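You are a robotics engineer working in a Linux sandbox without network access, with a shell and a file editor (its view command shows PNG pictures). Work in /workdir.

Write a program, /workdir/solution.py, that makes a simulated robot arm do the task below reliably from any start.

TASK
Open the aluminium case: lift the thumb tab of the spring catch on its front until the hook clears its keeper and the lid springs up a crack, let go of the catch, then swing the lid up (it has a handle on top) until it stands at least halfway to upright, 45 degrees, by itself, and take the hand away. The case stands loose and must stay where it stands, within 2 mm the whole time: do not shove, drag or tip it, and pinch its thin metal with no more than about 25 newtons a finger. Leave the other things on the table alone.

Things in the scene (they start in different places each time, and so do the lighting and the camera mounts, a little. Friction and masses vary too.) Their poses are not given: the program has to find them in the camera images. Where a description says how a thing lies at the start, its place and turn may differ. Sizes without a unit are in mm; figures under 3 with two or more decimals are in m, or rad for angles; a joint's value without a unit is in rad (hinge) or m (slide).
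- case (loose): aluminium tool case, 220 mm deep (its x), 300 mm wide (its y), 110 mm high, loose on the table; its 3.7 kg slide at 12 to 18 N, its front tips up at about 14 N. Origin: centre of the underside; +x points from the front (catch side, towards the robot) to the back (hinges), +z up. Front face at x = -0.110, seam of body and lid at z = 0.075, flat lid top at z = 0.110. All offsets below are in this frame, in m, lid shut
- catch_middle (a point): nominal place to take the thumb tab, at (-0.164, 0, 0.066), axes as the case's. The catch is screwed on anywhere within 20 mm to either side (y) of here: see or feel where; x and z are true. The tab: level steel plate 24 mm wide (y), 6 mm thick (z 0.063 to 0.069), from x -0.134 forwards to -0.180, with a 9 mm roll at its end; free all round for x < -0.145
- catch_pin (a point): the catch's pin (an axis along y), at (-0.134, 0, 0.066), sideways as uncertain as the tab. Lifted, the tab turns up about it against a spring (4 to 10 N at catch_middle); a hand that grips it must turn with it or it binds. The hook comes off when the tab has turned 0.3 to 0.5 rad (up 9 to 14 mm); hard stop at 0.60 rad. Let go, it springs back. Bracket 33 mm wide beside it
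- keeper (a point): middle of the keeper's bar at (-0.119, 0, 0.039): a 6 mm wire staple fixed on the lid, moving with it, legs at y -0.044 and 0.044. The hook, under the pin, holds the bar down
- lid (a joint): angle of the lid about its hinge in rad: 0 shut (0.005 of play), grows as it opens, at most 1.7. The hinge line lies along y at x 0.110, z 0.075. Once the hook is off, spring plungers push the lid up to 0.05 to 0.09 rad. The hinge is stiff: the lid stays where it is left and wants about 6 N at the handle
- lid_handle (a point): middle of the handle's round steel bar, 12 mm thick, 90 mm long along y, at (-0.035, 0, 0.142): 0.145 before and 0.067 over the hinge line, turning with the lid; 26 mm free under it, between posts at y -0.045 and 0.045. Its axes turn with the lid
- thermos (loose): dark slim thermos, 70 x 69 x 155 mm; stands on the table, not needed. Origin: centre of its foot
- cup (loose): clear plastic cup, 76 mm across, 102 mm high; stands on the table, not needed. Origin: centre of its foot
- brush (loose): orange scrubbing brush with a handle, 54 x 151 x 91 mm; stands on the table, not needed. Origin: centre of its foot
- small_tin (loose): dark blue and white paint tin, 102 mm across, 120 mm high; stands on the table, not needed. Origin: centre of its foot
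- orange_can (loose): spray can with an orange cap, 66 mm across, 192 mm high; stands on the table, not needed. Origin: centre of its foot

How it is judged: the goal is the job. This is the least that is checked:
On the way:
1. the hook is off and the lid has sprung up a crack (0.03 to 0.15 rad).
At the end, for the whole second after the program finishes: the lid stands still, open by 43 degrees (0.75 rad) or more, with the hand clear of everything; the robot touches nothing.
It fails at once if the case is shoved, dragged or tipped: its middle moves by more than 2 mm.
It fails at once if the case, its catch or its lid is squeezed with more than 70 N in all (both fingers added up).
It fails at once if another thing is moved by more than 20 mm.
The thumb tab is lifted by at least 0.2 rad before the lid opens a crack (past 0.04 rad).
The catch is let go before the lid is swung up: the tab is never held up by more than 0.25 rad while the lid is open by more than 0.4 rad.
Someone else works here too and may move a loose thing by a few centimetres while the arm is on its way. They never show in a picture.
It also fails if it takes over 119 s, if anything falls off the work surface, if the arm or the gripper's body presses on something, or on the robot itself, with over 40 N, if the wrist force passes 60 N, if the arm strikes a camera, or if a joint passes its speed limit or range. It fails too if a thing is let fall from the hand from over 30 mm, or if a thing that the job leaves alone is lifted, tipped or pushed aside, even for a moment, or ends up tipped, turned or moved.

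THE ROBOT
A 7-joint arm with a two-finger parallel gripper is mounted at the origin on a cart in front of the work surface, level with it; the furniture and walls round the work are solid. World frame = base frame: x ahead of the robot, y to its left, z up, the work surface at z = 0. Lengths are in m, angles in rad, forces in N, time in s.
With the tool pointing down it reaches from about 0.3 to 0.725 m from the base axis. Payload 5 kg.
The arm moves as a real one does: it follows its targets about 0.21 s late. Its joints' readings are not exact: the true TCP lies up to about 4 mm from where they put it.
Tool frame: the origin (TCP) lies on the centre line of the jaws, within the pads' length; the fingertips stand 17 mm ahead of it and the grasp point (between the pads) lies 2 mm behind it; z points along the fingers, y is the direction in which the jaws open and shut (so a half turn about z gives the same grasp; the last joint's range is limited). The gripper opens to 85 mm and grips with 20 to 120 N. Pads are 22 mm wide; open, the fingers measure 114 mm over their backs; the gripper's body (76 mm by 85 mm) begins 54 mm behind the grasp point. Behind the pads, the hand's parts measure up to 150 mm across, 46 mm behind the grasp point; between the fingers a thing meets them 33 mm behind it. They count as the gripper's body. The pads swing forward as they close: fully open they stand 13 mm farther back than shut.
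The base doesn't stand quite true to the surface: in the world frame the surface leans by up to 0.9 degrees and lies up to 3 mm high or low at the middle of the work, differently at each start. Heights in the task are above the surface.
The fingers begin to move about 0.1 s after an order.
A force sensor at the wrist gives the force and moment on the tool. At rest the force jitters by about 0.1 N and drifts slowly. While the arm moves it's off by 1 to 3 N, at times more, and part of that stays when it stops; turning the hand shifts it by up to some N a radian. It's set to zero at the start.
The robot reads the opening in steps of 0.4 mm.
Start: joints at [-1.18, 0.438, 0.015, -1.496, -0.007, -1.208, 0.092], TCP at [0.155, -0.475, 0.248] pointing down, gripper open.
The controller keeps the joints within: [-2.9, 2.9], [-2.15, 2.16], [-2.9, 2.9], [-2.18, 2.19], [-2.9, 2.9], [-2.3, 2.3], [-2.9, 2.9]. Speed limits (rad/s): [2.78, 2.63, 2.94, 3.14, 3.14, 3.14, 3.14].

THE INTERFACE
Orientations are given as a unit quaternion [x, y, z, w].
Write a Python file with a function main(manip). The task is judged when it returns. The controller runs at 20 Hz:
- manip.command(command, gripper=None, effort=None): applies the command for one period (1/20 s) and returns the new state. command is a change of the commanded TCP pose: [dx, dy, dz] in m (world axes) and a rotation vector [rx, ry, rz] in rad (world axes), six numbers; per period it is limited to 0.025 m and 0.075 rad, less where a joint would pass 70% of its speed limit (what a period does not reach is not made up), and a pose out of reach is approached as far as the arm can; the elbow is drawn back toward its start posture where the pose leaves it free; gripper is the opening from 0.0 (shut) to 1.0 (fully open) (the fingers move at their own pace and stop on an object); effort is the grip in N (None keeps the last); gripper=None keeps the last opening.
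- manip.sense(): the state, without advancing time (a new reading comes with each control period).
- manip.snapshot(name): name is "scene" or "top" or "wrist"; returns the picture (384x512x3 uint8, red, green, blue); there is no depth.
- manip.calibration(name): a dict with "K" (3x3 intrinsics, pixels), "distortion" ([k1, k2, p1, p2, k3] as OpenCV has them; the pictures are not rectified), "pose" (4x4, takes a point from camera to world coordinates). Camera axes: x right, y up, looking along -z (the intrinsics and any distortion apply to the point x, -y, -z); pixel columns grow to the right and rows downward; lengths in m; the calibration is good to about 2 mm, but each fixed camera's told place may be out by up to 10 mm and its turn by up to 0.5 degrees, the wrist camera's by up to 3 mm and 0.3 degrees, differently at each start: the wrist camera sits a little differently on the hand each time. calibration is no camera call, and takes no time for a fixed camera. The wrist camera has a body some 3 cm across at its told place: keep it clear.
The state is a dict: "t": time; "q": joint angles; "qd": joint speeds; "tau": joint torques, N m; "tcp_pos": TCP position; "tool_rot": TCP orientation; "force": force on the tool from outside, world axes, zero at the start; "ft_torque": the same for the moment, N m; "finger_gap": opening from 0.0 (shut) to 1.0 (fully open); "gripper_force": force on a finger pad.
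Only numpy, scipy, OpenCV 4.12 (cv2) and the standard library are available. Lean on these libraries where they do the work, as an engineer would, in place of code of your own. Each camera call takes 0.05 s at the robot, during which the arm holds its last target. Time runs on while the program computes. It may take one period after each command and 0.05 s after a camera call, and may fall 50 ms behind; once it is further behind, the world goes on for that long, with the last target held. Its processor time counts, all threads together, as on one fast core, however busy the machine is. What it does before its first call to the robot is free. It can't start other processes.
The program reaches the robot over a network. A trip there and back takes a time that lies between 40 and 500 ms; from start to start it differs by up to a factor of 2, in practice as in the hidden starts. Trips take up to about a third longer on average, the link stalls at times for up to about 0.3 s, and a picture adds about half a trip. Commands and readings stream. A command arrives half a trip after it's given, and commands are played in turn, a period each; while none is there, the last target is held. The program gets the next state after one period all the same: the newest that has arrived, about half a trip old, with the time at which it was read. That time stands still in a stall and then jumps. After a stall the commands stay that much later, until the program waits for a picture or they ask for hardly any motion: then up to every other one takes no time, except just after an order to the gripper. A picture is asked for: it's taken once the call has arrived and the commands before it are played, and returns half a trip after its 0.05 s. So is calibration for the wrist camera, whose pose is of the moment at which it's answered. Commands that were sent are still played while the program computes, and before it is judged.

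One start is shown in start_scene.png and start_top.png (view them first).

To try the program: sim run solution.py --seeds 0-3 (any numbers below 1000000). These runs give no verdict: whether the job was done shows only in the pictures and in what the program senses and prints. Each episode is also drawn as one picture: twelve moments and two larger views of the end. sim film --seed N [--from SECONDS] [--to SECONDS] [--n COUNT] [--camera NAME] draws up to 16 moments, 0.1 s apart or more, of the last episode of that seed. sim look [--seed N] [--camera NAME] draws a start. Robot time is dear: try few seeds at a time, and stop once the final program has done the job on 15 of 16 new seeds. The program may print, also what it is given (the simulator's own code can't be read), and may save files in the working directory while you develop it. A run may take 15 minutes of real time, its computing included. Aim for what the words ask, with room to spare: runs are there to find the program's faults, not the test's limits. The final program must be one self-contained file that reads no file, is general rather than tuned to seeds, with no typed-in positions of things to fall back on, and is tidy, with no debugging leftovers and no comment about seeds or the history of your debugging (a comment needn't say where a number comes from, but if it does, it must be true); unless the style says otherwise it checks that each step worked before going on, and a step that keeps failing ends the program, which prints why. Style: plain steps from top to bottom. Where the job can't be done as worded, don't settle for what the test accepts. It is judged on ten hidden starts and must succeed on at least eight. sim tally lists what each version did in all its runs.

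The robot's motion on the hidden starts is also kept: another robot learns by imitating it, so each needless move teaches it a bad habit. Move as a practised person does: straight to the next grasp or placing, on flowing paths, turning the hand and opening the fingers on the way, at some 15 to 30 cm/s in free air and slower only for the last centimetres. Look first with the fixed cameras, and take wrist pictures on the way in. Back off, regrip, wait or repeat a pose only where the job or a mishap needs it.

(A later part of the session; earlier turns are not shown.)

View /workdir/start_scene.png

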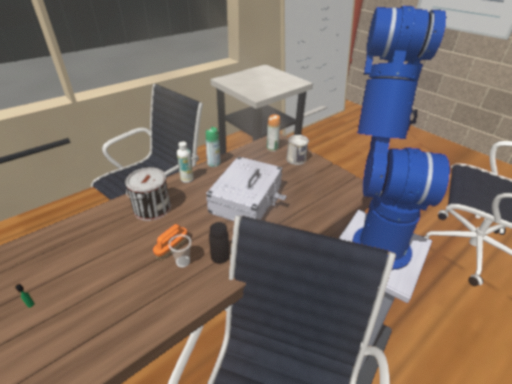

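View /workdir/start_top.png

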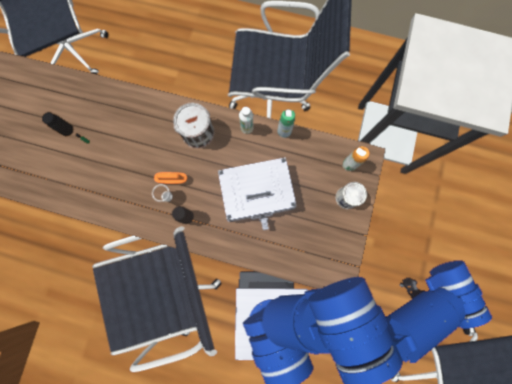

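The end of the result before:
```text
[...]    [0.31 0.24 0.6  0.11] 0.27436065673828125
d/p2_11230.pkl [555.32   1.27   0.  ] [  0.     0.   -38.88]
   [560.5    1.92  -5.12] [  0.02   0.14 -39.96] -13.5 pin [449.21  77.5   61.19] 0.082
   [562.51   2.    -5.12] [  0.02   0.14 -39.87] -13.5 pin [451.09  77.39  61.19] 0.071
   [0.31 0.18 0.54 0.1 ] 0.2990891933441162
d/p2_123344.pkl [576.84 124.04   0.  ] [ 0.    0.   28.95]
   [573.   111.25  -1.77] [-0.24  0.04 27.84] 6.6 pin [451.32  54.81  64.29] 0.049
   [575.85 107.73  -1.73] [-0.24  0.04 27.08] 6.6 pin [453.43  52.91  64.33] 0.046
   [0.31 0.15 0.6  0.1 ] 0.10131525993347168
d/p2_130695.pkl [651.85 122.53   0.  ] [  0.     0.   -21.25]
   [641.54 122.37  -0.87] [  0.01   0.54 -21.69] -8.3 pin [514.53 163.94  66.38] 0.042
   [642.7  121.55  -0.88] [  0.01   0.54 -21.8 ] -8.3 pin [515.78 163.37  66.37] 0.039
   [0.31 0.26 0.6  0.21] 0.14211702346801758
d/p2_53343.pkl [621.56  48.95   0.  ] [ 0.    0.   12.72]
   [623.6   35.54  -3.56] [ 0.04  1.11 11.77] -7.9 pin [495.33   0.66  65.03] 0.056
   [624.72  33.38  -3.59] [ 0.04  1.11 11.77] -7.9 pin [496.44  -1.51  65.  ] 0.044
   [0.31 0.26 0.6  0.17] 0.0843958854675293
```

```bash
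cd /workdir; cat solution.py rec.py > dev.py; sim run dev.py --seeds 1; python3 tr.py d/r_366296.pkl 2 6 40
```

```text
seed 1: ran (25.57 s, 0.06 s of it while the program computed)
  peaks (forces smoothed over 0.04 s; joint_speed as a share of its limit): {'wrist_N': 16.42, 'joint_speed': 0.33}
  printed:
    Case(origin=array([ 0.62387149,  0.03294598, -0.00384158]), angles=array([1.06874221e-05, 2.15715240e-02, 2.05269530e-01]), catch_y=np.float64(-0.00783938240168343)) 0.2600000000003399
    tilts [np.float64(0.6), np.float64(0.16796594875001597)]
    /workdir/d/r_366296.pkl
seed 1 drawn, picture: /workdir/pics/film_17_1.png
1 run
6.02 [-154.5   13.0  251.2] tilt 0.33 F [0.1 1.0 0.2] gap 49.9 gf 0 q4 -1.93
6.12 [-154.9   13.1  250.6] tilt 0.33 F [0.3 1.2 0.4] gap 49.9 gf 0 q4 -1.93
6.22 [-155.4   12.5  247.8] tilt 0.33 F [-0.4  1.7  0.9] gap 49.9 gf 0 q4 -1.93
6.32 [-153.3   10.9  241.0] tilt 0.33 F [0.5 1.0 0.9] gap 49.9 gf 0 q4 -1.94
6.41 [-156.4    9.2  224.9] tilt 0.32 F [0.7 1.8 1.5] gap 49.9 gf 0 q4 -1.96
6.50 [-159.6    6.8  204.6] tilt 0.31 F [ 0.4  0.3 -0.1] gap 49.9 gf 0 q4 -1.98
6.62 [-164.3    2.8  173.5] tilt 0.29 F [ 0.8  0.8 -0.3] gap 49.9 gf 0 q4 -2.02
6.72 [-168.5   -0.1  148.6] tilt 0.28 F [-0.5 -0.1  0.5] gap 49.9 gf 0 q4 -2.04
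6.82 [-172.4   -2.1  129.3] tilt 0.27 F [ 0.2  1.1 -2.0] gap 49.9 gf 0 q4 -2.06
6.92 [-175.6   -4.2  114.0] tilt 0.26 F [-0.7  1.3 -0.7] gap 49.9 gf 0 q4 -2.07
7.02 [-176.5   -5.2  108.3] tilt 0.26 F [ 0.1  0.8 -0.3] gap 49.9 gf 0 q4 -2.07
7.11 [-176.3   -5.6  106.9] tilt 0.26 F [0.2 1.2 0.2] gap 49.9 gf 0 q4 -2.07
7.21 [-175.9   -5.7  106.9] tilt 0.26 F [0.2 0.9 0.2] gap 49.9 gf 0 q4 -2.07
7.33 [-176.7   -5.7  106.1] tilt 0.26 F [0.0 0.7 0.4] gap 49.9 gf 0 q4 -2.07
7.42 [-177.8   -5.6  104.9] tilt 0.26 F [0.2 0.9 0.2] gap 49.9 gf 0 q4 -2.07
7.53 [-178.9   -5.5  103.9] tilt 0.26 F [0.0 0.9 0.1] gap 49.9 gf 0 q4 -2.07
7.62 [-179.6   -5.4  103.4] tilt 0.26 F [0.1 1.1 0.0] gap 49.9 gf 0 q4 -2.07
7.71 [-178.6   -5.6  103.8] tilt 0.26 F [0.3 0.9 0.3] gap 49.9 gf 0 q4 -2.07
7.81 [-177.1   -5.9  104.5] tilt 0.26 F [0.3 1.1 0.5] gap 49.9 gf 0 q4 -2.07
7.92 [-176.5   -6.0  104.7] tilt 0.26 F [0.2 0.8 0.3] gap 49.9 gf 0 q4 -2.07
8.03 [-176.2   -6.1  104.8] tilt 0.26 F [0.2 1.1 0.2] gap 49.9 gf 0 q4 -2.06
8.12 [-175.9   -6.2  104.9] tilt 0.26 F [0.4 0.9 0.2] gap 49.9 gf 0 q4 -2.06
8.71 [-176.8   -5.9  104.6] tilt 0.26 F [0.2 0.8 0.1] gap 49.9 gf 0 q4 -2.06
8.79 [-176.8   -5.8  104.6] tilt 0.26 F [0.3 1.0 0.2] gap 49.9 gf 0 q4 -2.06
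8.89 [-176.8   -5.8  104.7] tilt 0.26 F [0.2 0.8 0.2] gap 49.9 gf 0 q4 -2.06
9.00 [-176.8   -5.9  104.7] tilt 0.26 F [0.2 0.9 0.2] gap 49.9 gf 0 q4 -2.06
9.10 [-176.7   -5.9  104.8] tilt 0.26 F [0.2 0.9 0.2] gap 49.9 gf 0 q4 -2.05
9.21 [-177.2   -5.9  103.9] tilt 0.26 F [0.4 0.9 0.7] gap 49.9 gf 0 q4 -2.05
9.31 [-178.3   -5.8  101.8] tilt 0.25 F [0.5 1.0 0.3] gap 49.9 gf 0 q4 -2.05
9.41 [-177.5   -5.8   99.0] tilt 0.26 F [ 0.2  1.3 -0.0] gap 49.9 gf 0 q4 -2.05
9.51 [-175.1   -6.3   95.1] tilt 0.26 F [0.1 0.9 0.1] gap 49.9 gf 0 q4 -2.05
9.59 [-173.3   -6.6   91.1] tilt 0.26 F [0.3 1.2 0.7] gap 49.9 gf 0 q4 -2.05
9.71 [-173.9   -7.5   84.2] tilt 0.26 F [0.6 1.1 0.6] gap 49.9 gf 0 q4 -2.06
9.81 [-176.0   -8.6   79.0] tilt 0.26 F [0.4 0.5 0.5] gap 49.9 gf 0 q4 -2.06
9.91 [-176.4   -9.3   76.4] tilt 0.26 F [ 0.1  0.9 -0.0] gap 49.9 gf 0 q4 -2.06
10.01 [-176.0   -9.2   75.6] tilt 0.26 F [0.3 0.9 0.1] gap 49.9 gf 0 q4 -2.06
10.07 [-175.8   -9.0   75.4] tilt 0.26 F [0.4 0.9 0.3] gap 49.9 gf 0 q4 -2.06
10.21 [-175.9   -8.6   75.0] tilt 0.26 F [0.3 0.9 0.5] gap 49.9 gf 0 q4 -2.06
10.31 [-176.1   -8.3   74.6] tilt 0.26 F [0.5 0.7 0.1] gap 41.7 gf 0 q4 -2.06
10.41 [-176.3   -7.8   74.1] tilt 0.26 F [0.4 0.7 0.1] gap 26.9 gf 0 q4 -2.06
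10.49 [-176.4   -7.7   73.9] tilt 0.26 F [ -4.0 -13.8   8.5] gap 23.0 gf 23 q4 -2.06
10.61 [-176.5   -7.8   74.0] tilt 0.26 F [ -0.3 -11.8   7.2] gap 23.0 gf 23 q4 -2.06
10.71 [-176.6   -7.7   73.9] tilt 0.26 F [  5.6 -13.2   7.4] gap 23.0 gf 23 q4 -2.06
10.81 [-176.6   -7.7   73.9] tilt 0.26 F [  4.3 -12.7   8.4] gap 23.0 gf 23 q4 -2.06
10.91 [-176.5   -7.8   73.9] tilt 0.26 F [ -0.1 -10.1   9.0] gap 23.0 gf 23 q4 -2.06
10.97 [-176.4   -8.0   73.9] tilt 0.26 F [-8.2 -6.5 11.1] gap 23.0 gf 23 q4 -2.06
11.11 [-176.3   -7.8   74.1] tilt 0.25 F [ -4.8 -12.1   5.9] gap 23.0 gf 23 q4 -2.05
11.21 [-176.2   -7.8   74.7] tilt 0.23 F [-1.8 -8.0 -2.5] gap 23.0 gf 22 q4 -2.03
11.30 [-175.9   -7.7   75.2] tilt 0.21 F [-3.4 -9.6 -1.8] gap 23.0 gf 22 q4 -2.01
11.40 [-175.6   -7.7   76.2] tilt 0.18 F [-3.8 -9.4 -1.8] gap 23.0 gf 22 q4 -1.98
11.51 [-175.2   -7.7   77.4] tilt 0.15 F [-4.5 -9.7 -1.6] gap 23.0 gf 22 q4 -1.94
11.61 [-174.7   -7.7   78.6] tilt 0.11 F [-5.1 -8.7 -1.3] gap 23.0 gf 22 q4 -1.90
11.69 [-174.4   -7.7   79.6] tilt 0.08 F [-4.6 -7.1 -1.9] gap 23.0 gf 22 q4 -1.87
11.81 [-173.9   -8.2   81.2] tilt 0.04 F [-0.4  6.3 -3.1] gap 23.0 gf 22 q4 -1.83
11.90 [-173.5   -9.1   82.7] tilt 0.01 F [ 1.6 10.4 -4.4] gap 23.0 gf 22 q4 -1.79
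11.97 [-173.0   -9.5   83.8] tilt -0.01 F [ 1.5  7.7 -5.8] gap 23.0 gf 22 q4 -1.76
12.10 [-172.2   -9.1   85.4] tilt -0.06 F [-0.3 -2.9 -6.9] gap 23.0 gf 22 q4 -1.72
12.21 [-171.4   -9.0   86.8] tilt -0.09 F [-1.1 -3.8 -6.1] gap 23.0 gf 22 q4 -1.68
12.31 [-170.7   -9.0   88.0] tilt -0.13 F [-1.4 -4.2 -6.5] gap 23.0 gf 22 q4 -1.64
12.41 [-169.9   -8.9   89.1] tilt -0.16 F [-2.8 -4.9 -4.3] gap 23.0 gf 22 q4 -1.60
12.50 [-169.2   -8.9   90.2] tilt -0.19 F [-3.7 -4.5 -1.3] gap 23.0 gf 22 q4 -1.56
12.60 [-168.4   -8.8   91.2] tilt -0.23 F [-5.4 -4.2  1.3] gap 23.0 gf 22 q4 -1.53
12.71 [-167.7   -8.8   91.8] tilt -0.26 F [-7.7 -4.3  6.7] gap 23.0 gf 23 q4 -1.49
12.81 [-167.3   -8.8   91.8] tilt -0.27 F [-7.6 -3.6  2.3] gap 23.0 gf 22 q4 -1.47
13.35 [-166.9   -8.8   92.4] tilt -0.29 F [-3.9 -2.0 -0.4] gap 23.0 gf 22 q4 -1.46
13.47 [-166.9   -8.8   92.4] tilt -0.29 F [-4.0 -1.9 -0.3] gap 23.0 gf 22 q4 -1.46
13.57 [-166.9   -8.9   92.4] tilt -0.29 F [-4.1 -1.8 -0.3] gap 23.0 gf 22 q4 -1.46
13.67 [-166.8   -8.7   92.4] tilt -0.29 F [0.5 1.1 0.0] gap 27.7 gf 0 q4 -1.46
13.78 [-166.6   -8.9   92.7] tilt -0.29 F [ 0.5  0.8 -0.2] gap 43.7 gf 0 q4 -1.46
13.85 [-166.1   -9.2   93.0] tilt -0.29 F [ 0.8  1.1 -0.5] gap 49.9 gf 0 q4 -1.45
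13.97 [-166.1   -9.9   93.1] tilt -0.29 F [ 0.4  1.1 -0.4] gap 49.9 gf 0 q4 -1.45
14.07 [-166.3  -10.5   93.1] tilt -0.29 F [ 0.5  0.9 -0.0] gap 51.5 gf 0 q4 -1.45
14.18 [-166.3  -10.6   93.4] tilt -0.29 F [ 0.8  1.2 -0.2] gap 66.7 gf 0 q4 -1.45
14.25 [-165.7  -11.5   95.8] tilt -0.29 F [ 0.3  0.7 -0.1] gap 76.9 gf 0 q4 -1.45
14.36 [-163.2   -9.6  105.1] tilt -0.27 F [ 0.2  0.9 -0.5] gap 85.1 gf 0 q4 -1.45
14.47 [-160.3   -6.2  123.0] tilt -0.24 F [-0.1  2.9 -1.0] gap 85.1 gf 0 q4 -1.46
14.57 [-157.2   -6.2  140.1] tilt -0.20 F [ 0.1  1.6 -0.8] gap 85.1 gf 0 q4 -1.46
14.65 [-153.3   -6.2  154.8] tilt -0.16 F [ 0.1  0.1 -0.1] gap 85.1 gf 0 q4 -1.45
14.78 [-142.4   -5.0  175.3] tilt -0.10 F [ 1.7  0.1 -0.2] gap 85.1 gf 0 q4 -1.44
14.87 [-131.4   -3.5  186.9] tilt -0.05 F [ 0.1 -0.3  1.4] gap 85.1 gf 0 q4 -1.43
14.97 [-116.0   -2.0  196.7] tilt 0.01 F [0.2 0.1 0.7] gap 85.1 gf 0 q4 -1.43
15.06 [-102.7   -1.1  202.2] tilt 0.07 F [0.3 1.0 0.6] gap 85.1 gf 0 q4 -1.43
15.18 [-81.8  -1.7 208.1] tilt 0.15 F [ 0.3  0.1 -0.1] gap 85.1 gf 0 q4 -1.43
15.28 [-67.4  -2.7 208.1] tilt 0.21 F [0.1 0.9 0.0] gap 85.1 gf 0 q4 -1.45
15.37 [-54.8  -2.3 205.6] tilt 0.27 F [ 0.5 -1.2  0.1] gap 85.1 gf 0 q4 -1.48
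15.47 [-40.5  -1.0 200.6] tilt 0.33 F [ 0.0 -0.6  1.0] gap 85.1 gf 0 q4 -1.51
15.53 [-33.3  -0.4 197.3] tilt 0.37 F [-0.2  0.7  0.2] gap 85.1 gf 0 q4 -1.53
15.66 [-19.4   0.7 190.6] tilt 0.44 F [-0.5  0.9 -0.4] gap 85.1 gf 0 q4 -1.59
15.74 [-11.5   1.2 186.7] tilt 0.49 F [ 0.1  0.9 -0.7] gap 85.1 gf 0 q4 -1.62
15.87 [ -4.1   2.2 179.1] tilt 0.54 F [-0.8 -0.3  0.1] gap 85.1 gf 0 q4 -1.67
15.97 [ -1.3   2.5 172.6] tilt 0.57 F [-3.6 -0.6 -0.2] gap 85.1 gf 1 q4 -1.70
16.07 [  0.9   2.4 169.7] tilt 0.59 F [-2.4 -0.5 -0.9] gap 85.1 gf 1 q4 -1.71
16.18 [  2.3   1.5 168.2] tilt 0.60 F [-3.6  1.5 -0.1] gap 85.1 gf 1 q4 -1.73
16.27 [  2.7  -0.7 166.5] tilt 0.60 F [-0.1  0.4  0.1] gap 85.1 gf 0 q4 -1.73
16.38 [  1.7  -2.4 164.0] tilt 0.60 F [-0.4  0.1  0.3] gap 85.1 gf 0 q4 -1.74
16.46 [  0.9  -3.4 162.5] tilt 0.60 F [-0.5 -0.4 -0.1] gap 85.1 gf 0 q4 -1.74
16.57 [  1.3  -0.3 161.0] tilt 0.60 F [-0.3  0.2 -0.1] gap 85.1 gf 0 q4 -1.74
16.67 [  1.7   2.7 159.9] tilt 0.60 F [-0.3 -0.0  0.1] gap 85.1 gf 0 q4 -1.75
16.77 [  1.5   2.8 158.8] tilt 0.60 F [-0.4  0.0  0.2] gap 85.1 gf 0 q4 -1.75
16.86 [  1.1   1.4 158.0] tilt 0.60 F [-0.2 -0.1 -0.2] gap 85.1 gf 0 q4 -1.75
16.98 [  0.6   0.2 157.0] tilt 0.59 F [-0.5 -0.1  0.2] gap 85.1 gf 0 q4 -1.75
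17.07 [  0.7   0.1 157.0] tilt 0.59 F [-0.4 -0.0 -0.2] gap 85.1 gf 0 q4 -1.75
17.17 [  0.9  -0.8 158.3] tilt 0.59 F [-0.4  0.4  0.1] gap 85.1 gf 0 q4 -1.75
17.26 [  1.1   0.8 159.5] tilt 0.59 F [-1.3 -0.2 -1.1] gap 85.1 gf 0 q4 -1.75
17.38 [  6.1   1.6 168.3] tilt 0.58 F [-3.0  1.2 -5.4] gap 85.1 gf 2 q4 -1.72
17.48 [  9.6   0.8 175.5] tilt 0.57 F [-2.2  0.9 -4.6] gap 85.1 gf 2 q4 -1.69
17.57 [ 12.8   0.9 179.9] tilt 0.55 F [-3.2 -1.0 -4.6] gap 85.1 gf 2 q4 -1.65
17.67 [ 15.8   0.9 183.4] tilt 0.54 F [-4.3 -1.4 -3.8] gap 85.1 gf 3 q4 -1.62
17.77 [ 19.9   1.0 187.9] tilt 0.52 F [-3.8 -0.7 -4.3] gap 85.1 gf 2 q4 -1.58
17.86 [ 23.3   1.1 191.5] tilt 0.50 F [-1.7 -0.6 -4.3] gap 85.1 gf 2 q4 -1.55
17.97 [ 27.6   0.8 196.1] tilt 0.48 F [-2.6  1.8 -4.6] gap 85.1 gf 2 q4 -1.51
18.07 [ 31.4  -0.2 200.5] tilt 0.46 F [-2.7  2.4 -3.8] gap 85.1 gf 2 q4 -1.48
18.17 [ 35.3  -1.2 205.0] tilt 0.45 F [-3.3  1.1 -4.2] gap 85.1 gf 2 q4 -1.44
18.27 [ 40.0  -0.9 208.9] tilt 0.43 F [-2.9 -2.1 -3.6] gap 85.1 gf 2 q4 -1.40
18.37 [ 44.9  -0.7 212.4] tilt 0.41 F [-3.0 -2.7 -3.9] gap 85.1 gf 2 q4 -1.36
18.47 [ 49.8  -0.5 215.6] tilt 0.39 F [-3.2 -1.1 -3.7] gap 85.1 gf 2 q4 -1.31
18.57 [ 54.9  -0.4 218.7] tilt 0.37 F [-3.7 -1.0 -4.0] gap 85.1 gf 2 q4 -1.27
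18.68 [ 60.5  -0.2 221.9] tilt 0.35 F [-3.1 -1.0 -4.0] gap 85.1 gf 2 q4 -1.22
18.77 [ 65.8  -0.1 224.6] tilt 0.34 F [-3.5  0.5 -3.8] gap 85.1 gf 2 q4 -1.17
18.87 [ 70.8   0.0 226.9] tilt 0.32 F [-3.2  0.0 -3.4] gap 85.1 gf 2 q4 -1.13
18.98 [ 76.8   0.1 229.5] tilt 0.30 F [-3.2  0.8 -3.9] gap 85.1 gf 2 q4 -1.07
19.07 [ 82.5   0.2 231.6] tilt 0.28 F [-3.6  0.0 -4.1] gap 85.1 gf 2 q4 -1.02
19.16 [ 87.3   0.3 233.3] tilt 0.27 F [-4.1 -0.1 -4.1] gap 85.1 gf 2 q4 -0.97
19.27 [ 93.6   0.4 235.2] tilt 0.25 F [-2.9  0.1 -3.9] gap 85.1 gf 2 q4 -0.90
19.38 [100.1   0.5 237.0] tilt 0.23 F [-3.4  0.0 -3.4] gap 85.1 gf 2 q4 -0.83
19.48 [106.1   0.6 238.2] tilt 0.21 F [-3.9  0.1 -2.5] gap 85.1 gf 2 q4 -0.76
19.57 [111.5   0.7 238.7] tilt 0.20 F [-4.5  0.1  1.9] gap 85.1 gf 2 q4 -0.70
19.66 [114.8   0.9 238.5] tilt 0.19 F [-5.0 -0.3  2.1] gap 85.1 gf 2 q4 -0.66
19.75 [116.6   1.0 237.8] tilt 0.18 F [-4.5 -0.5  2.0] gap 85.1 gf 2 q4 -0.63
19.88 [116.9   0.9 236.4] tilt 0.18 F [-2.2  0.1  0.8] gap 85.1 gf 1 q4 -0.62
19.97 [116.9   0.5 235.5] tilt 0.17 F [-0.6  0.2  0.3] gap 85.1 gf 0 q4 -0.61
20.05 [116.9   0.2 235.0] tilt 0.17 F [-0.3  0.1  0.0] gap 85.1 gf 0 q4 -0.61
20.18 [117.1  -0.2 234.5] tilt 0.17 F [-1.2  0.3  0.5] gap 85.1 gf 0 q4 -0.61
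20.25 [117.2  -0.2 234.3] tilt 0.17 F [-3.2  0.4  1.2] gap 85.1 gf 1 q4 -0.61
20.36 [117.6  -0.3 234.1] tilt 0.17 F [-4.5  0.5  1.6] gap 85.1 gf 2 q4 -0.61
20.48 [117.7  -0.3 233.3] tilt 0.17 F [ 0.1 -0.2 -0.0] gap 85.1 gf 0 q4 -0.61
20.57 [116.8   0.0 231.3] tilt 0.17 F [-0.3 -0.2  0.1] gap 85.1 gf 0 q4 -0.62
20.68 [116.1   0.2 229.8] tilt 0.16 F [-0.2 -0.1  0.2] gap 85.1 gf 0 q4 -0.62
20.75 [115.8   0.2 229.0] tilt 0.16 F [-0.2 -0.1 -0.2] gap 85.1 gf 0 q4 -0.62
20.88 [115.6   0.2 229.8] tilt 0.16 F [-0.6 -0.4 -0.2] gap 85.1 gf 0 q4 -0.63
20.97 [115.7   0.1 231.5] tilt 0.16 F [-0.1 -0.1  0.0] gap 85.1 gf 0 q4 -0.63
21.07 [115.7   0.1 232.7] tilt 0.16 F [-0.2 -0.1  0.2] gap 85.1 gf 0 q4 -0.63
21.18 [115.9   0.1 232.9] tilt 0.17 F [-0.1 -0.0 -0.3] gap 85.1 gf 0 q4 -0.63
21.27 [116.3   0.1 232.8] tilt 0.17 F [ 0.0  0.0 -0.0] gap 85.1 gf 0 q4 -0.63
21.38 [116.3   0.1 232.9] tilt 0.17 F [-0.2 -0.2 -0.2] gap 85.1 gf 0 q4 -0.64
21.48 [116.6   0.2 234.6] tilt 0.17 F [ 0.0  0.0 -0.5] gap 85.1 gf 0 q4 -0.64
21.57 [116.2   0.2 239.8] tilt 0.17 F [-0.2 -0.3 -0.4] gap 85.1 gf 0 q4 -0.64
21.67 [110.6   0.5 247.9] tilt 0.17 F [ 0.2  0.0 -0.3] gap 85.1 gf 0 q4 -0.64
21.77 [104.9   0.6 262.8] tilt 0.16 F [-0.3 -0.3 -0.4] gap 85.1 gf 0 q4 -0.63
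21.87 [101.1   0.2 281.8] tilt 0.17 F [-0.6 -0.8  1.1] gap 85.1 gf 0 q4 -0.61
21.97 [ 97.6   0.1 296.9] tilt 0.17 F [-0.6 -0.2  0.4] gap 85.1 gf 0 q4 -0.60
22.06 [ 94.9   0.2 304.5] tilt 0.17 F [ 0.1 -0.4  0.5] gap 85.1 gf 0 q4 -0.59
22.17 [ 92.9   0.3 307.4] tilt 0.17 F [0.1 0.2 0.2] gap 85.1 gf 0 q4 -0.59
22.27 [ 92.0   0.2 307.8] tilt 0.17 F [ 0.2 -0.2  0.0] gap 85.1 gf 0 q4 -0.59
22.38 [ 91.7   0.1 308.3] tilt 0.17 F [-0.1 -0.2  0.0] gap 85.1 gf 0 q4 -0.59
22.48 [ 91.8   0.1 309.3] tilt 0.17 F [ 0.1 -0.1  0.1] gap 85.1 gf 0 q4 -0.59
22.57 [ 92.1   0.0 310.2] tilt 0.17 F [0.1 0.1 0.0] gap 85.1 gf 0 q4 -0.59
22.68 [ 92.3  -0.1 310.9] tilt 0.17 F [ 0.0 -0.1  0.2] gap 85.1 gf 0 q4 -0.59
22.77 [ 92.6  -0.2 311.4] tilt 0.17 F [0.1 0.0 0.1] gap 85.1 gf 0 q4 -0.59
22.88 [ 92.7  -0.2 311.6] tilt 0.17 F [0.1 0.0 0.2] gap 85.1 gf 0 q4 -0.59
22.98 [ 92.0  -0.1 310.8] tilt 0.17 F [0.1 0.0 0.3] gap 85.1 gf 0 q4 -0.59
23.07 [ 91.6   0.1 310.2] tilt 0.17 F [-0.1  0.3  0.1] gap 85.1 gf 0 q4 -0.59
23.18 [ 91.5   0.1 310.1] tilt 0.17 F [-0.0  0.1  0.2] gap 85.1 gf 0 q4 -0.59
```

```bash
cd /workdir; python3 -c "
import pickle,cv2,numpy as np
log,pics,cal,fits=pickle.load(open('d/r_366296.pkl','rb'))
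I=[p[1][:,:,::-1] for p in pics[3:]]
cv2.imwrite('d/w.png',cv2.resize(np.vstack([np.hstack(I[:2]),np.hstack(I[2:4])]),None,fx=1.3,fy=1.3))
print([(p[0],p[2]['t'],log[p[3]-1][2]['t']) for p in pics])"
```

View /workdir/d/w.png

```text
[('wrist', 0.575, 23.225), ('top', 1.05, 23.225), ('wrist', 5.5667, 5.0917), ('wrist', 8.6, 8.125), ('wrist', 13.25, 12.8083), ('wrist', 23.7167, 23.225), ('scene', 24.15, 23.225)]
```

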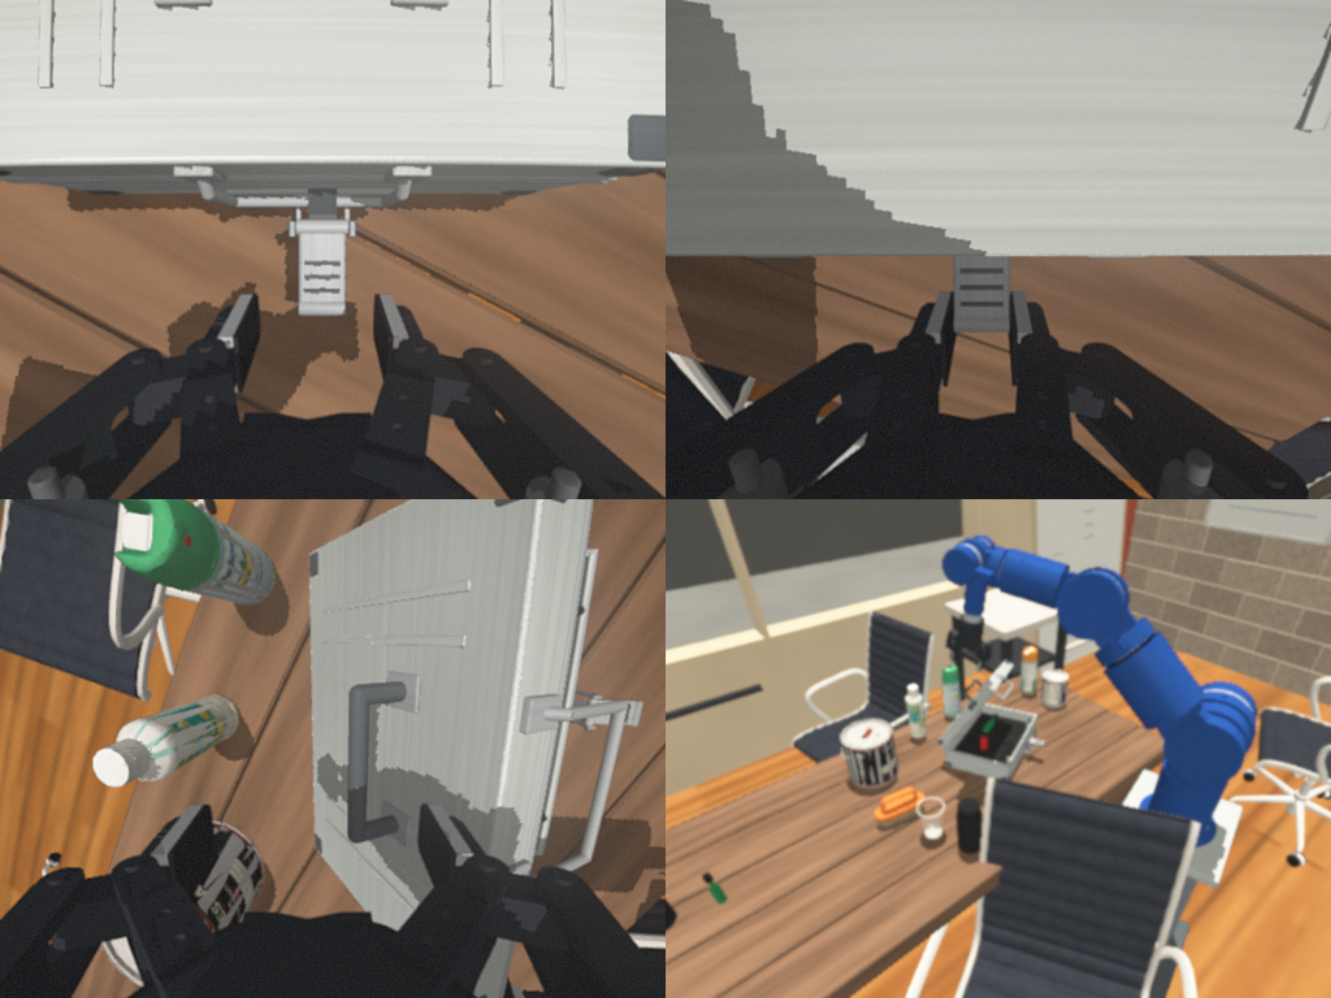

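```bash
cd /workdir; cat > t3.py <<'E'
from solution import *
import pickle,sys
np.set_printoptions(precision=1,suppress=True,linewidth=190,floatmode='fixed')
log,pics,cal,fits=pickle.load(open(sys.argv[1],'rb'))
c=Case(*[f for f in fits if f][-1])
def mk(im,cal): return View(im,cal['K'],cal['distortion'],cal['pose'][:3,3],Rot.from_matrix(cal['pose'][:3,:3]))
s=pics[0][2];m=find_camera_mount(mk(pics[0][1],cal['wrist']),s['tcp_pos'],Rot.from_quat(s['tool_rot']))
def lid_angle(view, case, edges, angles):
    channel=view.metal()
    points = np.concatenate([case.lid_point(edges, angle) for angle in angles])
    fall = edge_profiles(view, channel, points, 1)[3].max(axis=1).reshape(len(angles), -1)
    return np.sqrt(fall).mean(axis=1)
for k,e,A in((4,LID_FRONT,np.arange(-.02,.15,.004)),(5,LID_SIDES,np.arange(0,1.5,.02))):
    s=pics[k][2];R=Rot.from_quat(s['tool_rot']);v=replace(m,image=pics[k][1],pos=s['tcp_pos']+R.apply(m.pos),rot=R*m.rot)
    sc=lid_angle(v,c,e,A);print(A[sc.argmax()],sc)
for cmd,g,s in log[::3]:
    if 6.8<s['t']<13.5 or 15.5<s['t']<17.8: print('%.2f'%s['t'],s['q']*1e3,s['tau'][:6])
E
python3 t3.py d/r_366296.pkl
```

```text
0.072 [0.9 1.0 0.9 0.8 0.7 0.4 0.2 0.2 0.2 0.3 0.5 0.5 0.6 0.4 0.5 0.4 0.4 0.4 0.4 0.4 1.2 2.1 2.4 2.5 2.2 1.2 0.6 0.5 0.3 0.3 0.3 0.4 0.5 0.4 0.3 0.3 0.3 0.3 0.2 0.3 0.2 0.2 0.2]
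0.98 [1.1 1.4 1.6 1.5 1.1 1.1 1.0 1.1 0.9 1.1 1.2 0.9 1.0 1.0 1.2 1.1 1.0 1.0 1.1 1.1 1.2 1.0 1.0 1.0 1.0 1.0 0.9 0.9 1.2 0.9 1.0 0.9 0.9 0.9 0.9 0.9 0.9 1.0 1.2 1.2 1.1 1.6 1.6 1.7 2.0 2.4 2.4
 2.5 2.3 2.5 2.4 1.9 1.5 1.4 1.2 1.2 1.1 1.0 1.0 0.9 0.9 0.8 0.9 0.8 0.8 0.8 0.8 0.8 0.6 0.7 0.8 0.7 0.7 0.9 0.7]
6.87 [   30.9   388.5    27.7 -2063.8    64.5  -453.2  -208.5] [ 18.9 -45.1 -18.6   6.2   3.7   5.7]
7.02 [   32.1   416.6    19.8 -2072.6    73.7  -421.9  -221.0] [ 22.4 -42.9 -19.1   3.4   3.7   5.7]
7.17 [   37.3   420.8    12.5 -2074.1    82.0  -411.5  -230.2] [ 18.4  -5.0 -19.5   2.4   3.8   5.7]
7.33 [   42.4   423.3     5.9 -2074.1    89.2  -409.3  -237.4] [ 17.9  -3.0 -19.4   7.7   3.7   5.8]
7.47 [   47.0   427.3    -0.4 -2074.1    96.0  -409.2  -243.8] [ 18.3  -8.8 -19.5  17.6   3.7   5.6]
7.62 [   51.5   429.9    -6.4 -2073.9   102.3  -409.2  -249.8] [ 18.3  -8.1 -19.5  28.9   3.7   4.6]
7.74 [   54.9   431.3   -10.9 -2069.8   107.0  -409.2  -254.3] [ 18.2  -7.0 -19.5  24.9   3.7   3.4]
7.92 [   60.0   433.2   -17.4 -2065.0   114.1  -409.2  -260.9] [ 18.1  -6.9 -19.7  25.3   3.7   0.8]
8.07 [   63.9   434.8   -22.6 -2062.5   119.6  -409.2  -266.0] [ 18.1  -7.3 -19.7  25.4   3.7  -1.9]
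8.71 [   76.0   439.5   -38.2 -2055.5   136.2  -415.4  -281.7] [ 17.0  -8.2 -19.1  25.3   3.7  -4.3]
8.86 [   76.1   439.5   -38.3 -2055.3   136.7  -415.7  -282.1] [ 17.7  -7.7 -19.7  25.4   3.7  -4.3]
9.00 [   76.4   439.5   -38.9 -2055.1   137.3  -415.9  -282.8] [ 19.4  -3.6 -20.7  25.7   3.8  -4.3]
9.16 [   78.1   440.9   -41.4 -2054.1   140.5  -415.9  -286.0] [ 17.2   0.1 -19.6  25.1   3.8  -3.0]
9.31 [   79.0   446.9   -43.7 -2053.7   145.4  -415.9  -291.5] [ 14.4   4.5 -18.5  23.5   3.8   4.8]
9.44 [   79.0   457.7   -44.0 -2053.7   151.7  -402.7  -298.7] [  1.4   7.2 -16.8  15.2   3.9   5.9]
9.59 [   79.0   476.2   -44.0 -2053.7   160.3  -378.9  -308.4] [-21.8  -2.8  -8.6  -3.3   3.8   6.0]
9.73 [   76.5   494.6   -44.0 -2059.5   168.6  -357.0  -317.3] [-19.8 -17.7   1.6   0.7   3.7   5.8]
9.91 [   72.5   507.8   -44.0 -2064.4   176.5  -341.7  -325.5] [-14.4 -23.1   8.9   0.9   3.8   5.7]
10.03 [   72.4   510.0   -43.9 -2064.5   180.4  -338.1  -329.4] [-11.5 -14.3   9.1   0.6   3.8   5.8]
10.21 [   72.4   511.0   -44.0 -2064.5   185.5  -336.9  -334.3] [ 3.4 -9.5  3.1  3.9  3.8  5.8]
10.34 [   72.4   512.3   -44.0 -2064.5   188.8  -336.9  -337.5] [ 18.9 -11.1  -5.7   8.4   3.8   5.5]
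10.49 [   73.5   513.4   -44.6 -2064.5   190.8  -336.8  -340.2] [ 25.2  -9.6 -13.4  13.9   6.2   4.8]
10.66 [   75.5   513.7   -47.2 -2064.3   194.6  -336.0  -343.9] [ 24.1  -6.6 -13.1  17.6   5.6   3.5]
10.81 [   77.2   514.2   -49.3 -2064.1   197.6  -335.3  -346.8] [ 23.8  -5.8 -13.5  18.9   5.7   2.2]
10.93 [   78.5   515.0   -51.2 -2063.2   200.0  -335.5  -349.1] [ 25.4  -4.3 -14.9  23.1   5.1  -0.3]
11.11 [   84.6   519.2   -58.2 -2052.1   200.2  -351.2  -347.5] [ 32.5   4.7 -18.1  32.1  -2.9  -5.6]
11.26 [   97.9   530.8   -71.8 -2019.2   186.5  -401.7  -326.9] [ 26.2  -1.9 -16.0  31.8  -4.0  -5.3]
11.40 [  112.3   546.9   -84.6 -1975.2   164.2  -469.3  -299.9] [ 21.6  -6.0 -12.7  30.9  -3.7  -4.9]
11.56 [  124.0   567.8   -92.9 -1919.5   137.2  -554.5  -268.4] [ 19.4  -8.8 -12.2  30.8  -3.5  -4.7]
11.69 [  129.0   586.8   -94.3 -1870.8   115.3  -628.1  -243.5] [ 19.2 -10.2 -11.3  31.1  -3.6  -4.6]
11.86 [  131.5   612.1   -94.0 -1808.7    93.3  -719.5  -216.1] [ 10.3 -11.8   7.0  30.2  -8.4  -5.0]
11.97 [  131.6   631.0   -91.0 -1764.8    76.5  -782.6  -198.1] [ -1.5 -13.4  11.0  30.2  -7.6  -5.5]
12.16 [  130.8   662.7   -78.6 -1695.9    48.4  -881.6  -171.5] [-22.5 -15.8  14.8  31.7  -4.1  -5.9]
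12.31 [  125.2   690.3   -64.9 -1638.2    29.3  -962.1  -152.1] [-17.7 -17.1  14.7  32.2  -4.3  -5.9]
12.44 [  118.9   716.4   -50.5 -1586.2    12.6 -1033.5  -135.8] [-17.0 -18.4  14.9  32.4  -3.9  -5.6]
12.60 [  110.9   748.1   -32.3 -1525.4    -5.9 -1115.0  -118.6] [-15.9 -29.2  14.0  28.8  -3.6  -4.2]
12.76 [  103.5   773.3   -16.7 -1480.1   -19.9 -1174.7  -106.3] [-13.8 -46.9  11.9  25.3  -3.6  -3.0]
13.35 [   92.6   785.4     3.3 -1456.6   -34.9 -1209.7   -94.0] [-15.6 -43.8  11.6  28.0  -4.3  -4.6]
15.62 [   62.2   545.0  -106.3 -1567.6   423.8  -717.1   687.5] [ 30.2 -48.0 -22.6   1.2   4.8   7.3]
15.74 [   94.4   545.4  -123.9 -1620.8   472.4  -586.6   766.0] [ 26.8   0.6 -21.4   3.8   4.6   7.0]
15.92 [  138.2   554.6  -143.5 -1682.7   528.8  -436.7   855.5] [ 12.7 -17.5 -17.5   9.7   4.7   8.5]
16.07 [  161.9   562.3  -150.7 -1714.7   554.5  -356.9   906.3] [  3.4 -29.6 -16.7  10.2   3.4   6.5]
16.21 [  168.9   564.9  -150.8 -1728.2   558.3  -321.1   932.3] [ 12.2 -11.6 -12.8   6.9   2.5   6.8]
16.38 [  169.6   569.7  -150.8 -1736.6   556.0  -302.2   949.5] [ 10.3 -23.7   9.6   4.6  -5.6   6.6]
16.51 [  169.6   571.0  -147.0 -1741.5   543.8  -295.4   959.8] [ -4.7 -25.1  16.8   4.6  -4.9   6.5]
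16.67 [  169.1   571.0  -134.4 -1745.8   531.0  -290.3   970.5] [-26.0 -41.2   7.6   4.1  -5.0   6.6]
16.82 [  163.6   571.0  -126.9 -1749.4   519.4  -286.5   980.0] [-19.7 -65.8  10.6   4.1  -4.9   6.6]
16.98 [  156.9   571.0  -120.2 -1752.7   508.0  -283.4   989.7] [-15.5 -99.9  10.7   4.7  -5.0   6.5]
17.11 [  154.7   569.6  -116.3 -1753.5   496.5  -283.1  1001.2] [ -5.0 -96.9   3.9  15.7  -5.3   2.7]
17.26 [  157.2   568.1  -117.5 -1745.6   474.2  -299.1  1028.1] [ 40.6 -66.5 -37.9  44.1  -5.6  -3.8]
17.41 [  177.2   568.6  -140.7 -1705.2   440.0  -348.5  1071.8] [ 17.6  -2.3 -22.7  35.1  -5.9  -2.6]
17.57 [  198.8   578.7  -166.5 -1653.0   395.3  -413.5  1126.7] [ 13.4 -14.9 -18.8  37.0  -5.3  -3.1]
17.73 [  209.7   591.9  -178.9 -1601.5   355.0  -477.0  1174.9] [ 14.6 -20.9 -18.7  37.3  -5.3  -2.8]
```

```bash
cd /workdir; python3 - <<'E'
s=open('solution.py').read()
s=s.replace('''

# ---------------------------------------------------------------- hand poses
''','''

def measure_lid(view, case, edges, angles):
    """The lid angle, of those given, at which these edges of the lid best match the picture."""
    points = np.concatenate([case.lid_point(edges, angle) for angle in angles])
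    fall = edge_profiles(view, view.metal(), points, 1)[3].max(axis=1)
    return angles[np.sqrt(fall).reshape(len(angles), -1).mean(axis=1).argmax()]


# ---------------------------------------------------------------- hand poses
''')
s=s.replace('''TAB_TURN = 0.55
LID_OPEN = 0.95
''','''TAB_GAP = 0.050
TAB_TURNS = (0.55, 0.62)  # the second only if the hook still holds
BAR_DEPTH = 0.013  # of the handle's bar behind the fingertip
LID_CRACK, LID_ENOUGH, LID_OPEN = 0.03, 0.83, 0.95
''')
s=s.replace("depth=0.012):","depth=BAR_DEPTH):").replace("ramp=0.5):","ramp=0.6):")
s=s.replace("(12 if close_up else 32, 8, 3)]","((12, 6, 3) if close_up else (32, 12, 6, 3))]")
a=s.index("    def settle(self):"); b=s.index("    def look(self")
s=s[:a]+'''    def arrive(self, within=0.005):
        """Let the arm catch up; if it stays well short, carry on from where it is."""
        def distance():
            return np.linalg.norm(self.measured()[0] - self.pos)

        if not self.wait(lambda: distance() < within, 0.7) and not self.wait(lambda: distance() < 0.006, 1.0):
            self.pos, self.rot = self.measured()

'''+s[b:]
s=s[:s.index("def retry(")]+'''def retry(attempt, problem, tries=3):
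    """The first result of attempt() that is not None."""
    for _ in range(tries):
        result = attempt()
        if result is not None:
            return result
    raise StepFailed(problem)


def approach_tab(arm, mount, case):
    """Come down to just over the tab, measuring the case on the way; returns it and the hand's tilt."""
    for _ in range(4):
        above = case.point([-0.15, 0.0, 0.25])
        tilt = reachable_tilt(lambda t: (above, tab_hand(case, t)), VIEW_TILT, arm.state["q"])
        arm.move([above], tab_hand(case, tilt), gap=TAB_GAP)
        arm.arrive()
        view = arm.look(mount)
        seen = fit_case(view, case, close_up=False)
        if seen is None:
            print("The case is not clear in the wrist picture; looking again.")
            case = spot_tab(view, case)
            continue

        case = seen
        tilt = reachable_tilt(lambda t: tab_pose(case, 0.0, t), TAB_TILT, arm.state["q"])
        pos, rot = tab_pose(case, 0.0, tilt)
        arm.move([pos + [0, 0, 0.030]], rot, speed=0.22)
        arm.arrive()
        seen = fit_case(arm.look(mount), case, close_up=True)
        if seen is not None:
            return seen, reachable_tilt(lambda t: tab_pose(seen, 0.0, t), tilt, arm.state["q"])
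        print("The tab is not clear in the close-up; looking again.")
    raise StepFailed("the wrist camera cannot make out the case and its tab")


def grip_tab(arm, case, tilt):
    """Take the tab by its sides; returns the force reading from just before, or None on a miss."""
    pos, rot = tab_pose(case, 0.0, tilt)
    over = pos + [0, 0, 0.025]
    if np.linalg.norm((pos - arm.pos)[:2]) > 0.010:
        arm.move([over], rot, speed=0.15)
    if not arm.move([over, pos], rot, speed=0.08, guard=6.0):
        return None
    arm.arrive(within=0.0012)
    unloaded = arm.force
    held = arm.wait(lambda: arm.state["gripper_force"] > GRIP / 2 and arm.gap < TAB_WIDTH + 0.002,
                    2.0, gap=0.0)
    return unloaded if held and arm.gap > TAB_WIDTH - 0.004 else None


def lift_tab(arm, mount, case, tilt, unloaded):
    """Turn the tab up about its pin until the lid springs; returns the lid's angle."""
    give, start = np.zeros(3), 0.0
    for end in TAB_TURNS:
        for u in np.r_[progress((end - start) / 0.3), np.ones(5)]:
            turn = start + u * (end - start)
            load = arm.force - unloaded
            # Yield along and across the tab, where a force would only shove the case.
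            axes = (case.rot * about_y(turn)).apply([[1, 0, 0], [0, 1, 0]])
            give += PERIOD * (TAB_YIELD * (axes @ load)) @ axes
            pos, rot = tab_pose(case, turn, tilt)
            arm.step(pos + give, rot)
            if -load[2] > TIPPING_FORCE:
                break
        lid = measure_lid(arm.look(mount), case, LID_FRONT, np.arange(-0.012, 0.15, 0.004))
        if lid > LID_CRACK:
            break
        print("The hook still holds.")
        start = turn
    return lid


def let_go_of_tab(arm):
    if not arm.wait(lambda: arm.gap > TAB_WIDTH + 0.002, 2.0, gap=TAB_GAP):
        raise StepFailed("the fingers do not open")


def release_catch(arm, mount, case):
    """Unhook the catch and let it go; returns the case's pose and the lid's angle."""
    for _ in range(3):
        case, tilt = approach_tab(arm, mount, case)
        unloaded = grip_tab(arm, case, tilt)
        lid = 0.0 if unloaded is None else lift_tab(arm, mount, case, tilt, unloaded)
        let_go_of_tab(arm)
        if lid > LID_CRACK:
            return case, lid
        print("The fingers missed the tab." if unloaded is None else "The lid did not spring up.")
    raise StepFailed("the catch does not come off")


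def swing_lid(arm, case, lid):
    """Put a finger before the handle's bar, sweep it round the hinge and draw it out."""
    start = lid - 0.04
    first = reachable_tilt(lambda t: handle_pose(case, 0.0, t, -0.02), HANDLE_TILT, arm.state["q"])
    last = reachable_tilt(lambda t: handle_pose(case, LID_OPEN, t), OPEN_TILT, arm.state["q"])

    def pose_at(angle):
        # The bar creeps towards the fingertip, so that friction lifts the lid and does not shove it.
        u = angle / LID_OPEN
        return handle_pose(case, angle, first + u * (last - first), BAR_DEPTH - 0.003 * u)

    pos, rot = pose_at(start)
    rise = np.r_[arm.pos[:2], max(arm.pos[2], pos[2] + 0.04)]
    arm.move([rise, pos + rot.apply([0, 0.015, -0.075]), pos + rot.apply([0, 0.025, -0.020]), pos],
             rot, gap=MAX_GAP)
    arm.arrive(within=0.006)

    unloaded = arm.force
    for u in progress((LID_OPEN - start) / 0.42):
        arm.step(*pose_at(start + u * (LID_OPEN - start)))
        if np.linalg.norm((arm.force - unloaded)[:2]) > SLIDING_FORCE:
            print("The lid binds.")
            break
    arm.move(arm.pos + arm.rot.apply([[0, 0.006, -0.012], [0, 0.014, -0.075]]), arm.rot, speed=0.2)
    arm.arrive()


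def raise_lid(arm, mount, case, lid):
    """Swing the lid up until it is seen to stand open by itself; returns its angle."""
    for _ in range(3):
        swing_lid(arm, case, lid)
        lid = measure_lid(arm.look(mount), case, LID_SIDES, np.arange(0.04, 1.4, 0.02))
        if lid > LID_ENOUGH:
            return lid
        print(f"The lid stands at only {np.degrees(lid):.0f} degrees.")
    raise StepFailed("the lid does not stay open far enough")


def main(manip):
    arm = Arm(manip)
    try:
        case = retry(lambda: find_case_from_above(take_view(manip, "top")),
                     "the top camera shows no case")
        mount = retry(lambda: find_camera_mount(take_view(manip, "wrist"), *arm.measured()),
                      "the wrist camera does not show the fingertips")
        case, lid = release_catch(arm, mount, case)
        print(f"The catch is off and the lid has sprung up by {lid:.2f} rad.")
        lid = raise_lid(arm, mount, case, lid)
        print(f"The lid stands open at {np.degrees(lid):.0f} degrees.")
    except StepFailed as problem:
        print(f"Stopped: {problem}.")
'''
s=s.replace('''0.31, 0.26, 0.60, 0.10
''','''0.31, 0.26, 0.60, 0.10
TAB_YIELD = np.array([2e-4, 1.2e-4])  # m/s per N, along and across the tab
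TIPPING_FORCE, SLIDING_FORCE = 13.0, 11.0  # N
''')
open('solution.py','w').write(s)
r=open('rec.py').read()
r=r.replace('''        c=f(*a,**k); r.fits''','''        r.last=a[0],r.m.sense(); c=f(*a,**k); r.fits''')
r=r.replace('''    try: _main(r)
''','''    try:
        _main(r); r.end=len(r.log); print('done at',m.sense()['t'])
        c=Case(*r.fits[-1]); v,s=r.last; R=Rot.from_quat(s['tool_rot'])
        mount=replace(v,pos=R.inv().apply(v.pos-s['tcp_pos']),rot=R.inv()*v.rot)
        arm=Arm(m); arm.move([c.point([0,0,.40]),c.point([-.17,0,.40]),c.point([-.19,0,.3]),s['tcp_pos']],R,speed=.4); arm.arrive(); arm.wait(lambda:False,.5)
        v=arm.look(mount); r.pics.append(('back',v.image,m.sense(),0)); d=f(v,c,True)
        if d: print('SHIFT tab',np.round(c.rot.inv().apply(d.catch_point(TAB_HOLD)-c.catch_point(TAB_HOLD))*1e3,2),'middle',np.round(c.rot.inv().apply(d.origin-c.origin)*1e3,2))
''')
open('rec.py','w').write(r)
E
cat > sm.py <<'E'
from solution import *
import pickle,sys,re
from scipy.optimize import brentq
np.set_printoptions(precision=1,suppress=True,linewidth=190,floatmode='fixed')
for blk in re.split(r'(?m)^(?=seed \d+:)',open(sys.argv[1]).read())[1:]:
    print(' | '.join(l.strip() for l in blk.splitlines() if 'printed' not in l and 'picture:' not in l).replace("peaks (forces smoothed over 0.04 s; joint_speed as a share of its limit): ",""))
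    log,pics,cal,fits=pickle.load(open(re.search(r'/workdir/d/r_\d+.pkl',blk)[0],'rb'))
    if not fits or not fits[-1]: continue
    c=Case(*fits[-1]);R=c.rot.inv()
    F=R.apply([l[2]['force'] for l in log]);P=R.apply(np.array([l[2]['tcp_pos'] for l in log])-c.origin);q=np.array([l[2]['q'] for l in log])
    i0=[i for i,l in enumerate(log) if l[1]==0][-1]; G=np.array([i for i,l in enumerate(log) if l[2]['gripper_force']>12 and i>i0]); f=F[G]-F[i0]
    top=[p for p in pics if p[0]=='top'][-1];T=cal['top'];c0=find_case_from_above(View(top[1],T['K'],T['distortion'],T['pose'][:3,3],Rot.from_matrix(T['pose'][:3,:3])))
    print('    case',c.origin*1e3,np.degrees(c.angles),'top-final',R.apply(c0.origin-c.origin)[:2]*1e3,'v1-v2',R.apply(Case(*fits[-2]).catch_point(PIN)-c.catch_point(PIN))[:2]*1e3,'q4',q[:,3].min().round(2),q[:,3].max().round(2),'q7',q[:,6].max().round(2))
    print('    grip dy %.1f'%((P[G[0],1]-c.catch_y)*1e3),'F0',f[2],'min',f.min(0),'max',f.max(0),'gf %.0f'%max(l[2]['gripper_force'] for l in log),'rise',(P[G[-1]]-P[G[0]])*1e3)
    j=G[-1]+3;f=F[j:];D=[]
    for i in range(j,len(log)):
        if log[i][2]['gripper_force']>.8:
            r=R*Rot.from_quat(log[i][2]['tool_rot']);b=lambda a:r.inv().apply(HINGE+about_y(a).apply(HANDLE-HINGE)-P[i])
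            try: a=brentq(lambda a:b(a)[1]-.0365,-.3,1.4);D.append((a,(.004-b(a)[2])*1e3))
            except ValueError: pass
    D=np.array(D)
    if len(D): print('    swing min',f.min(0),'max',f.max(0),'first contact lid %.3f depth first %.1f min %.1f max %.1f'%(D[0,0],D[0,1],D[:,1].min(),D[:,1].max()))
E
cat solution.py rec.py > dev.py; sim run dev.py --seeds 1,11,20,7 > o1.txt; python3 sm.py o1.txt
```

```text
seed 1: ran (24.75 s, 0.06 s of it while the program computed) | {'wrist_N': 13.17, 'joint_speed': 0.36} | The catch is off and the lid has sprung up by 0.06 rad. | The lid stands open at 54 degrees. | done at 19.575 | SHIFT tab [ 1.29 -2.25  0.  ] middle [ 1.25 -1.37 -0.  ] | /workdir/d/r_366296.pkl
    case [623.0  32.6  -3.1] [ 0.0  1.1 11.8] top-final [ 1.7 16.3] v1-v2 [2.3 2.0] q4 -2.09 -0.59 q7 1.54
    grip dy -0.5 F0 [-4.7  1.9  3.6] min [-10.3  -7.3 -11.7] max [5.3 9.3 6.3] gf 23 rise [10.3 -1.2 19.8]
    swing min [-7.3 -2.5 -4.9] max [1.7 3.3 2.1] first contact lid 0.085 depth first 12.5 min 7.1 max 12.5
seed 11: ran (26.9 s) | {'wrist_N': 20.26, 'joint_speed': 0.4} | The catch is off and the lid has sprung up by 0.08 rad. | The lid binds. | The lid stands at only 24 degrees. | The lid stands open at 57 degrees. | done at 21.8917 | SHIFT tab [ 0.68 -0.07  0.  ] middle [0.15 5.55 0.  ] | /workdir/d/r_318225.pkl
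    case [561.7   0.3  -4.1] [  0.0  -0.0 -39.9] top-final [-5.5 -3.3] v1-v2 [-0.1  1.7] q4 -2.15 -0.98 q7 2.61
    grip dy 0.3 F0 [-2.4 -0.1  3.8] min [-17.0  -8.8 -14.3] max [ 8.3  9.7 18.0] gf 25 rise [11.1  0.9 19.5]
    swing min [-14.3  -4.6  -4.6] max [1.0 3.1 3.6] first contact lid 0.068 depth first 12.3 min 0.1 max 12.9
seed 20: ran (23.71 s, 0.06 s of it while the program computed) | {'wrist_N': 14.9, 'joint_speed': 0.34} | The catch is off and the lid has sprung up by 0.07 rad. | The lid stands open at 48 degrees. | done at 18.675 | SHIFT tab [ 1.24  0.74 -0.  ] middle [ 1.28 -4.89  0.  ] | /workdir/d/r_345060.pkl
    case [589.8 -11.9   0.1] [ 0.0  0.2 -0.3] top-final [ 7.2 -7.1] v1-v2 [0.4 2.4] q4 -2.1 -0.7 q7 1.66
    grip dy -0.3 F0 [-5.6  1.6  5.2] min [-12.5  -9.3  -9.1] max [5.2 6.5 8.2] gf 23 rise [11.4  1.0 19.5]
    swing min [-8.5 -4.3 -5.3] max [1.1 3.7 2.4] first contact lid 0.071 depth first 13.1 min 10.1 max 13.1
seed 7: ran (24.03 s) | {'wrist_N': 20.62, 'joint_speed': 0.42} | The catch is off and the lid has sprung up by 0.07 rad. | The lid stands open at 48 degrees. | done at 19.075 | /workdir/d/r_339451.pkl | 4 run
    case [640.8 119.7  -1.3] [ -0.0   0.6 -21.9] top-final [9.2 6.6] v1-v2 [-1.6  3.8] q4 -2.11 -0.58 q7 2.43
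    grip dy 1.2 F0 [-4.9  3.0  5.2] min [-12.1  -8.8 -11.5] max [ 3.3  9.3 18.6] gf 24 rise [11.1  0.3 20.2]
    swing min [-11.0  -2.5  -5.2] max [1.3 1.4 2.3] first contact lid 0.084 depth first 13.4 min 2.7 max 13.4
```

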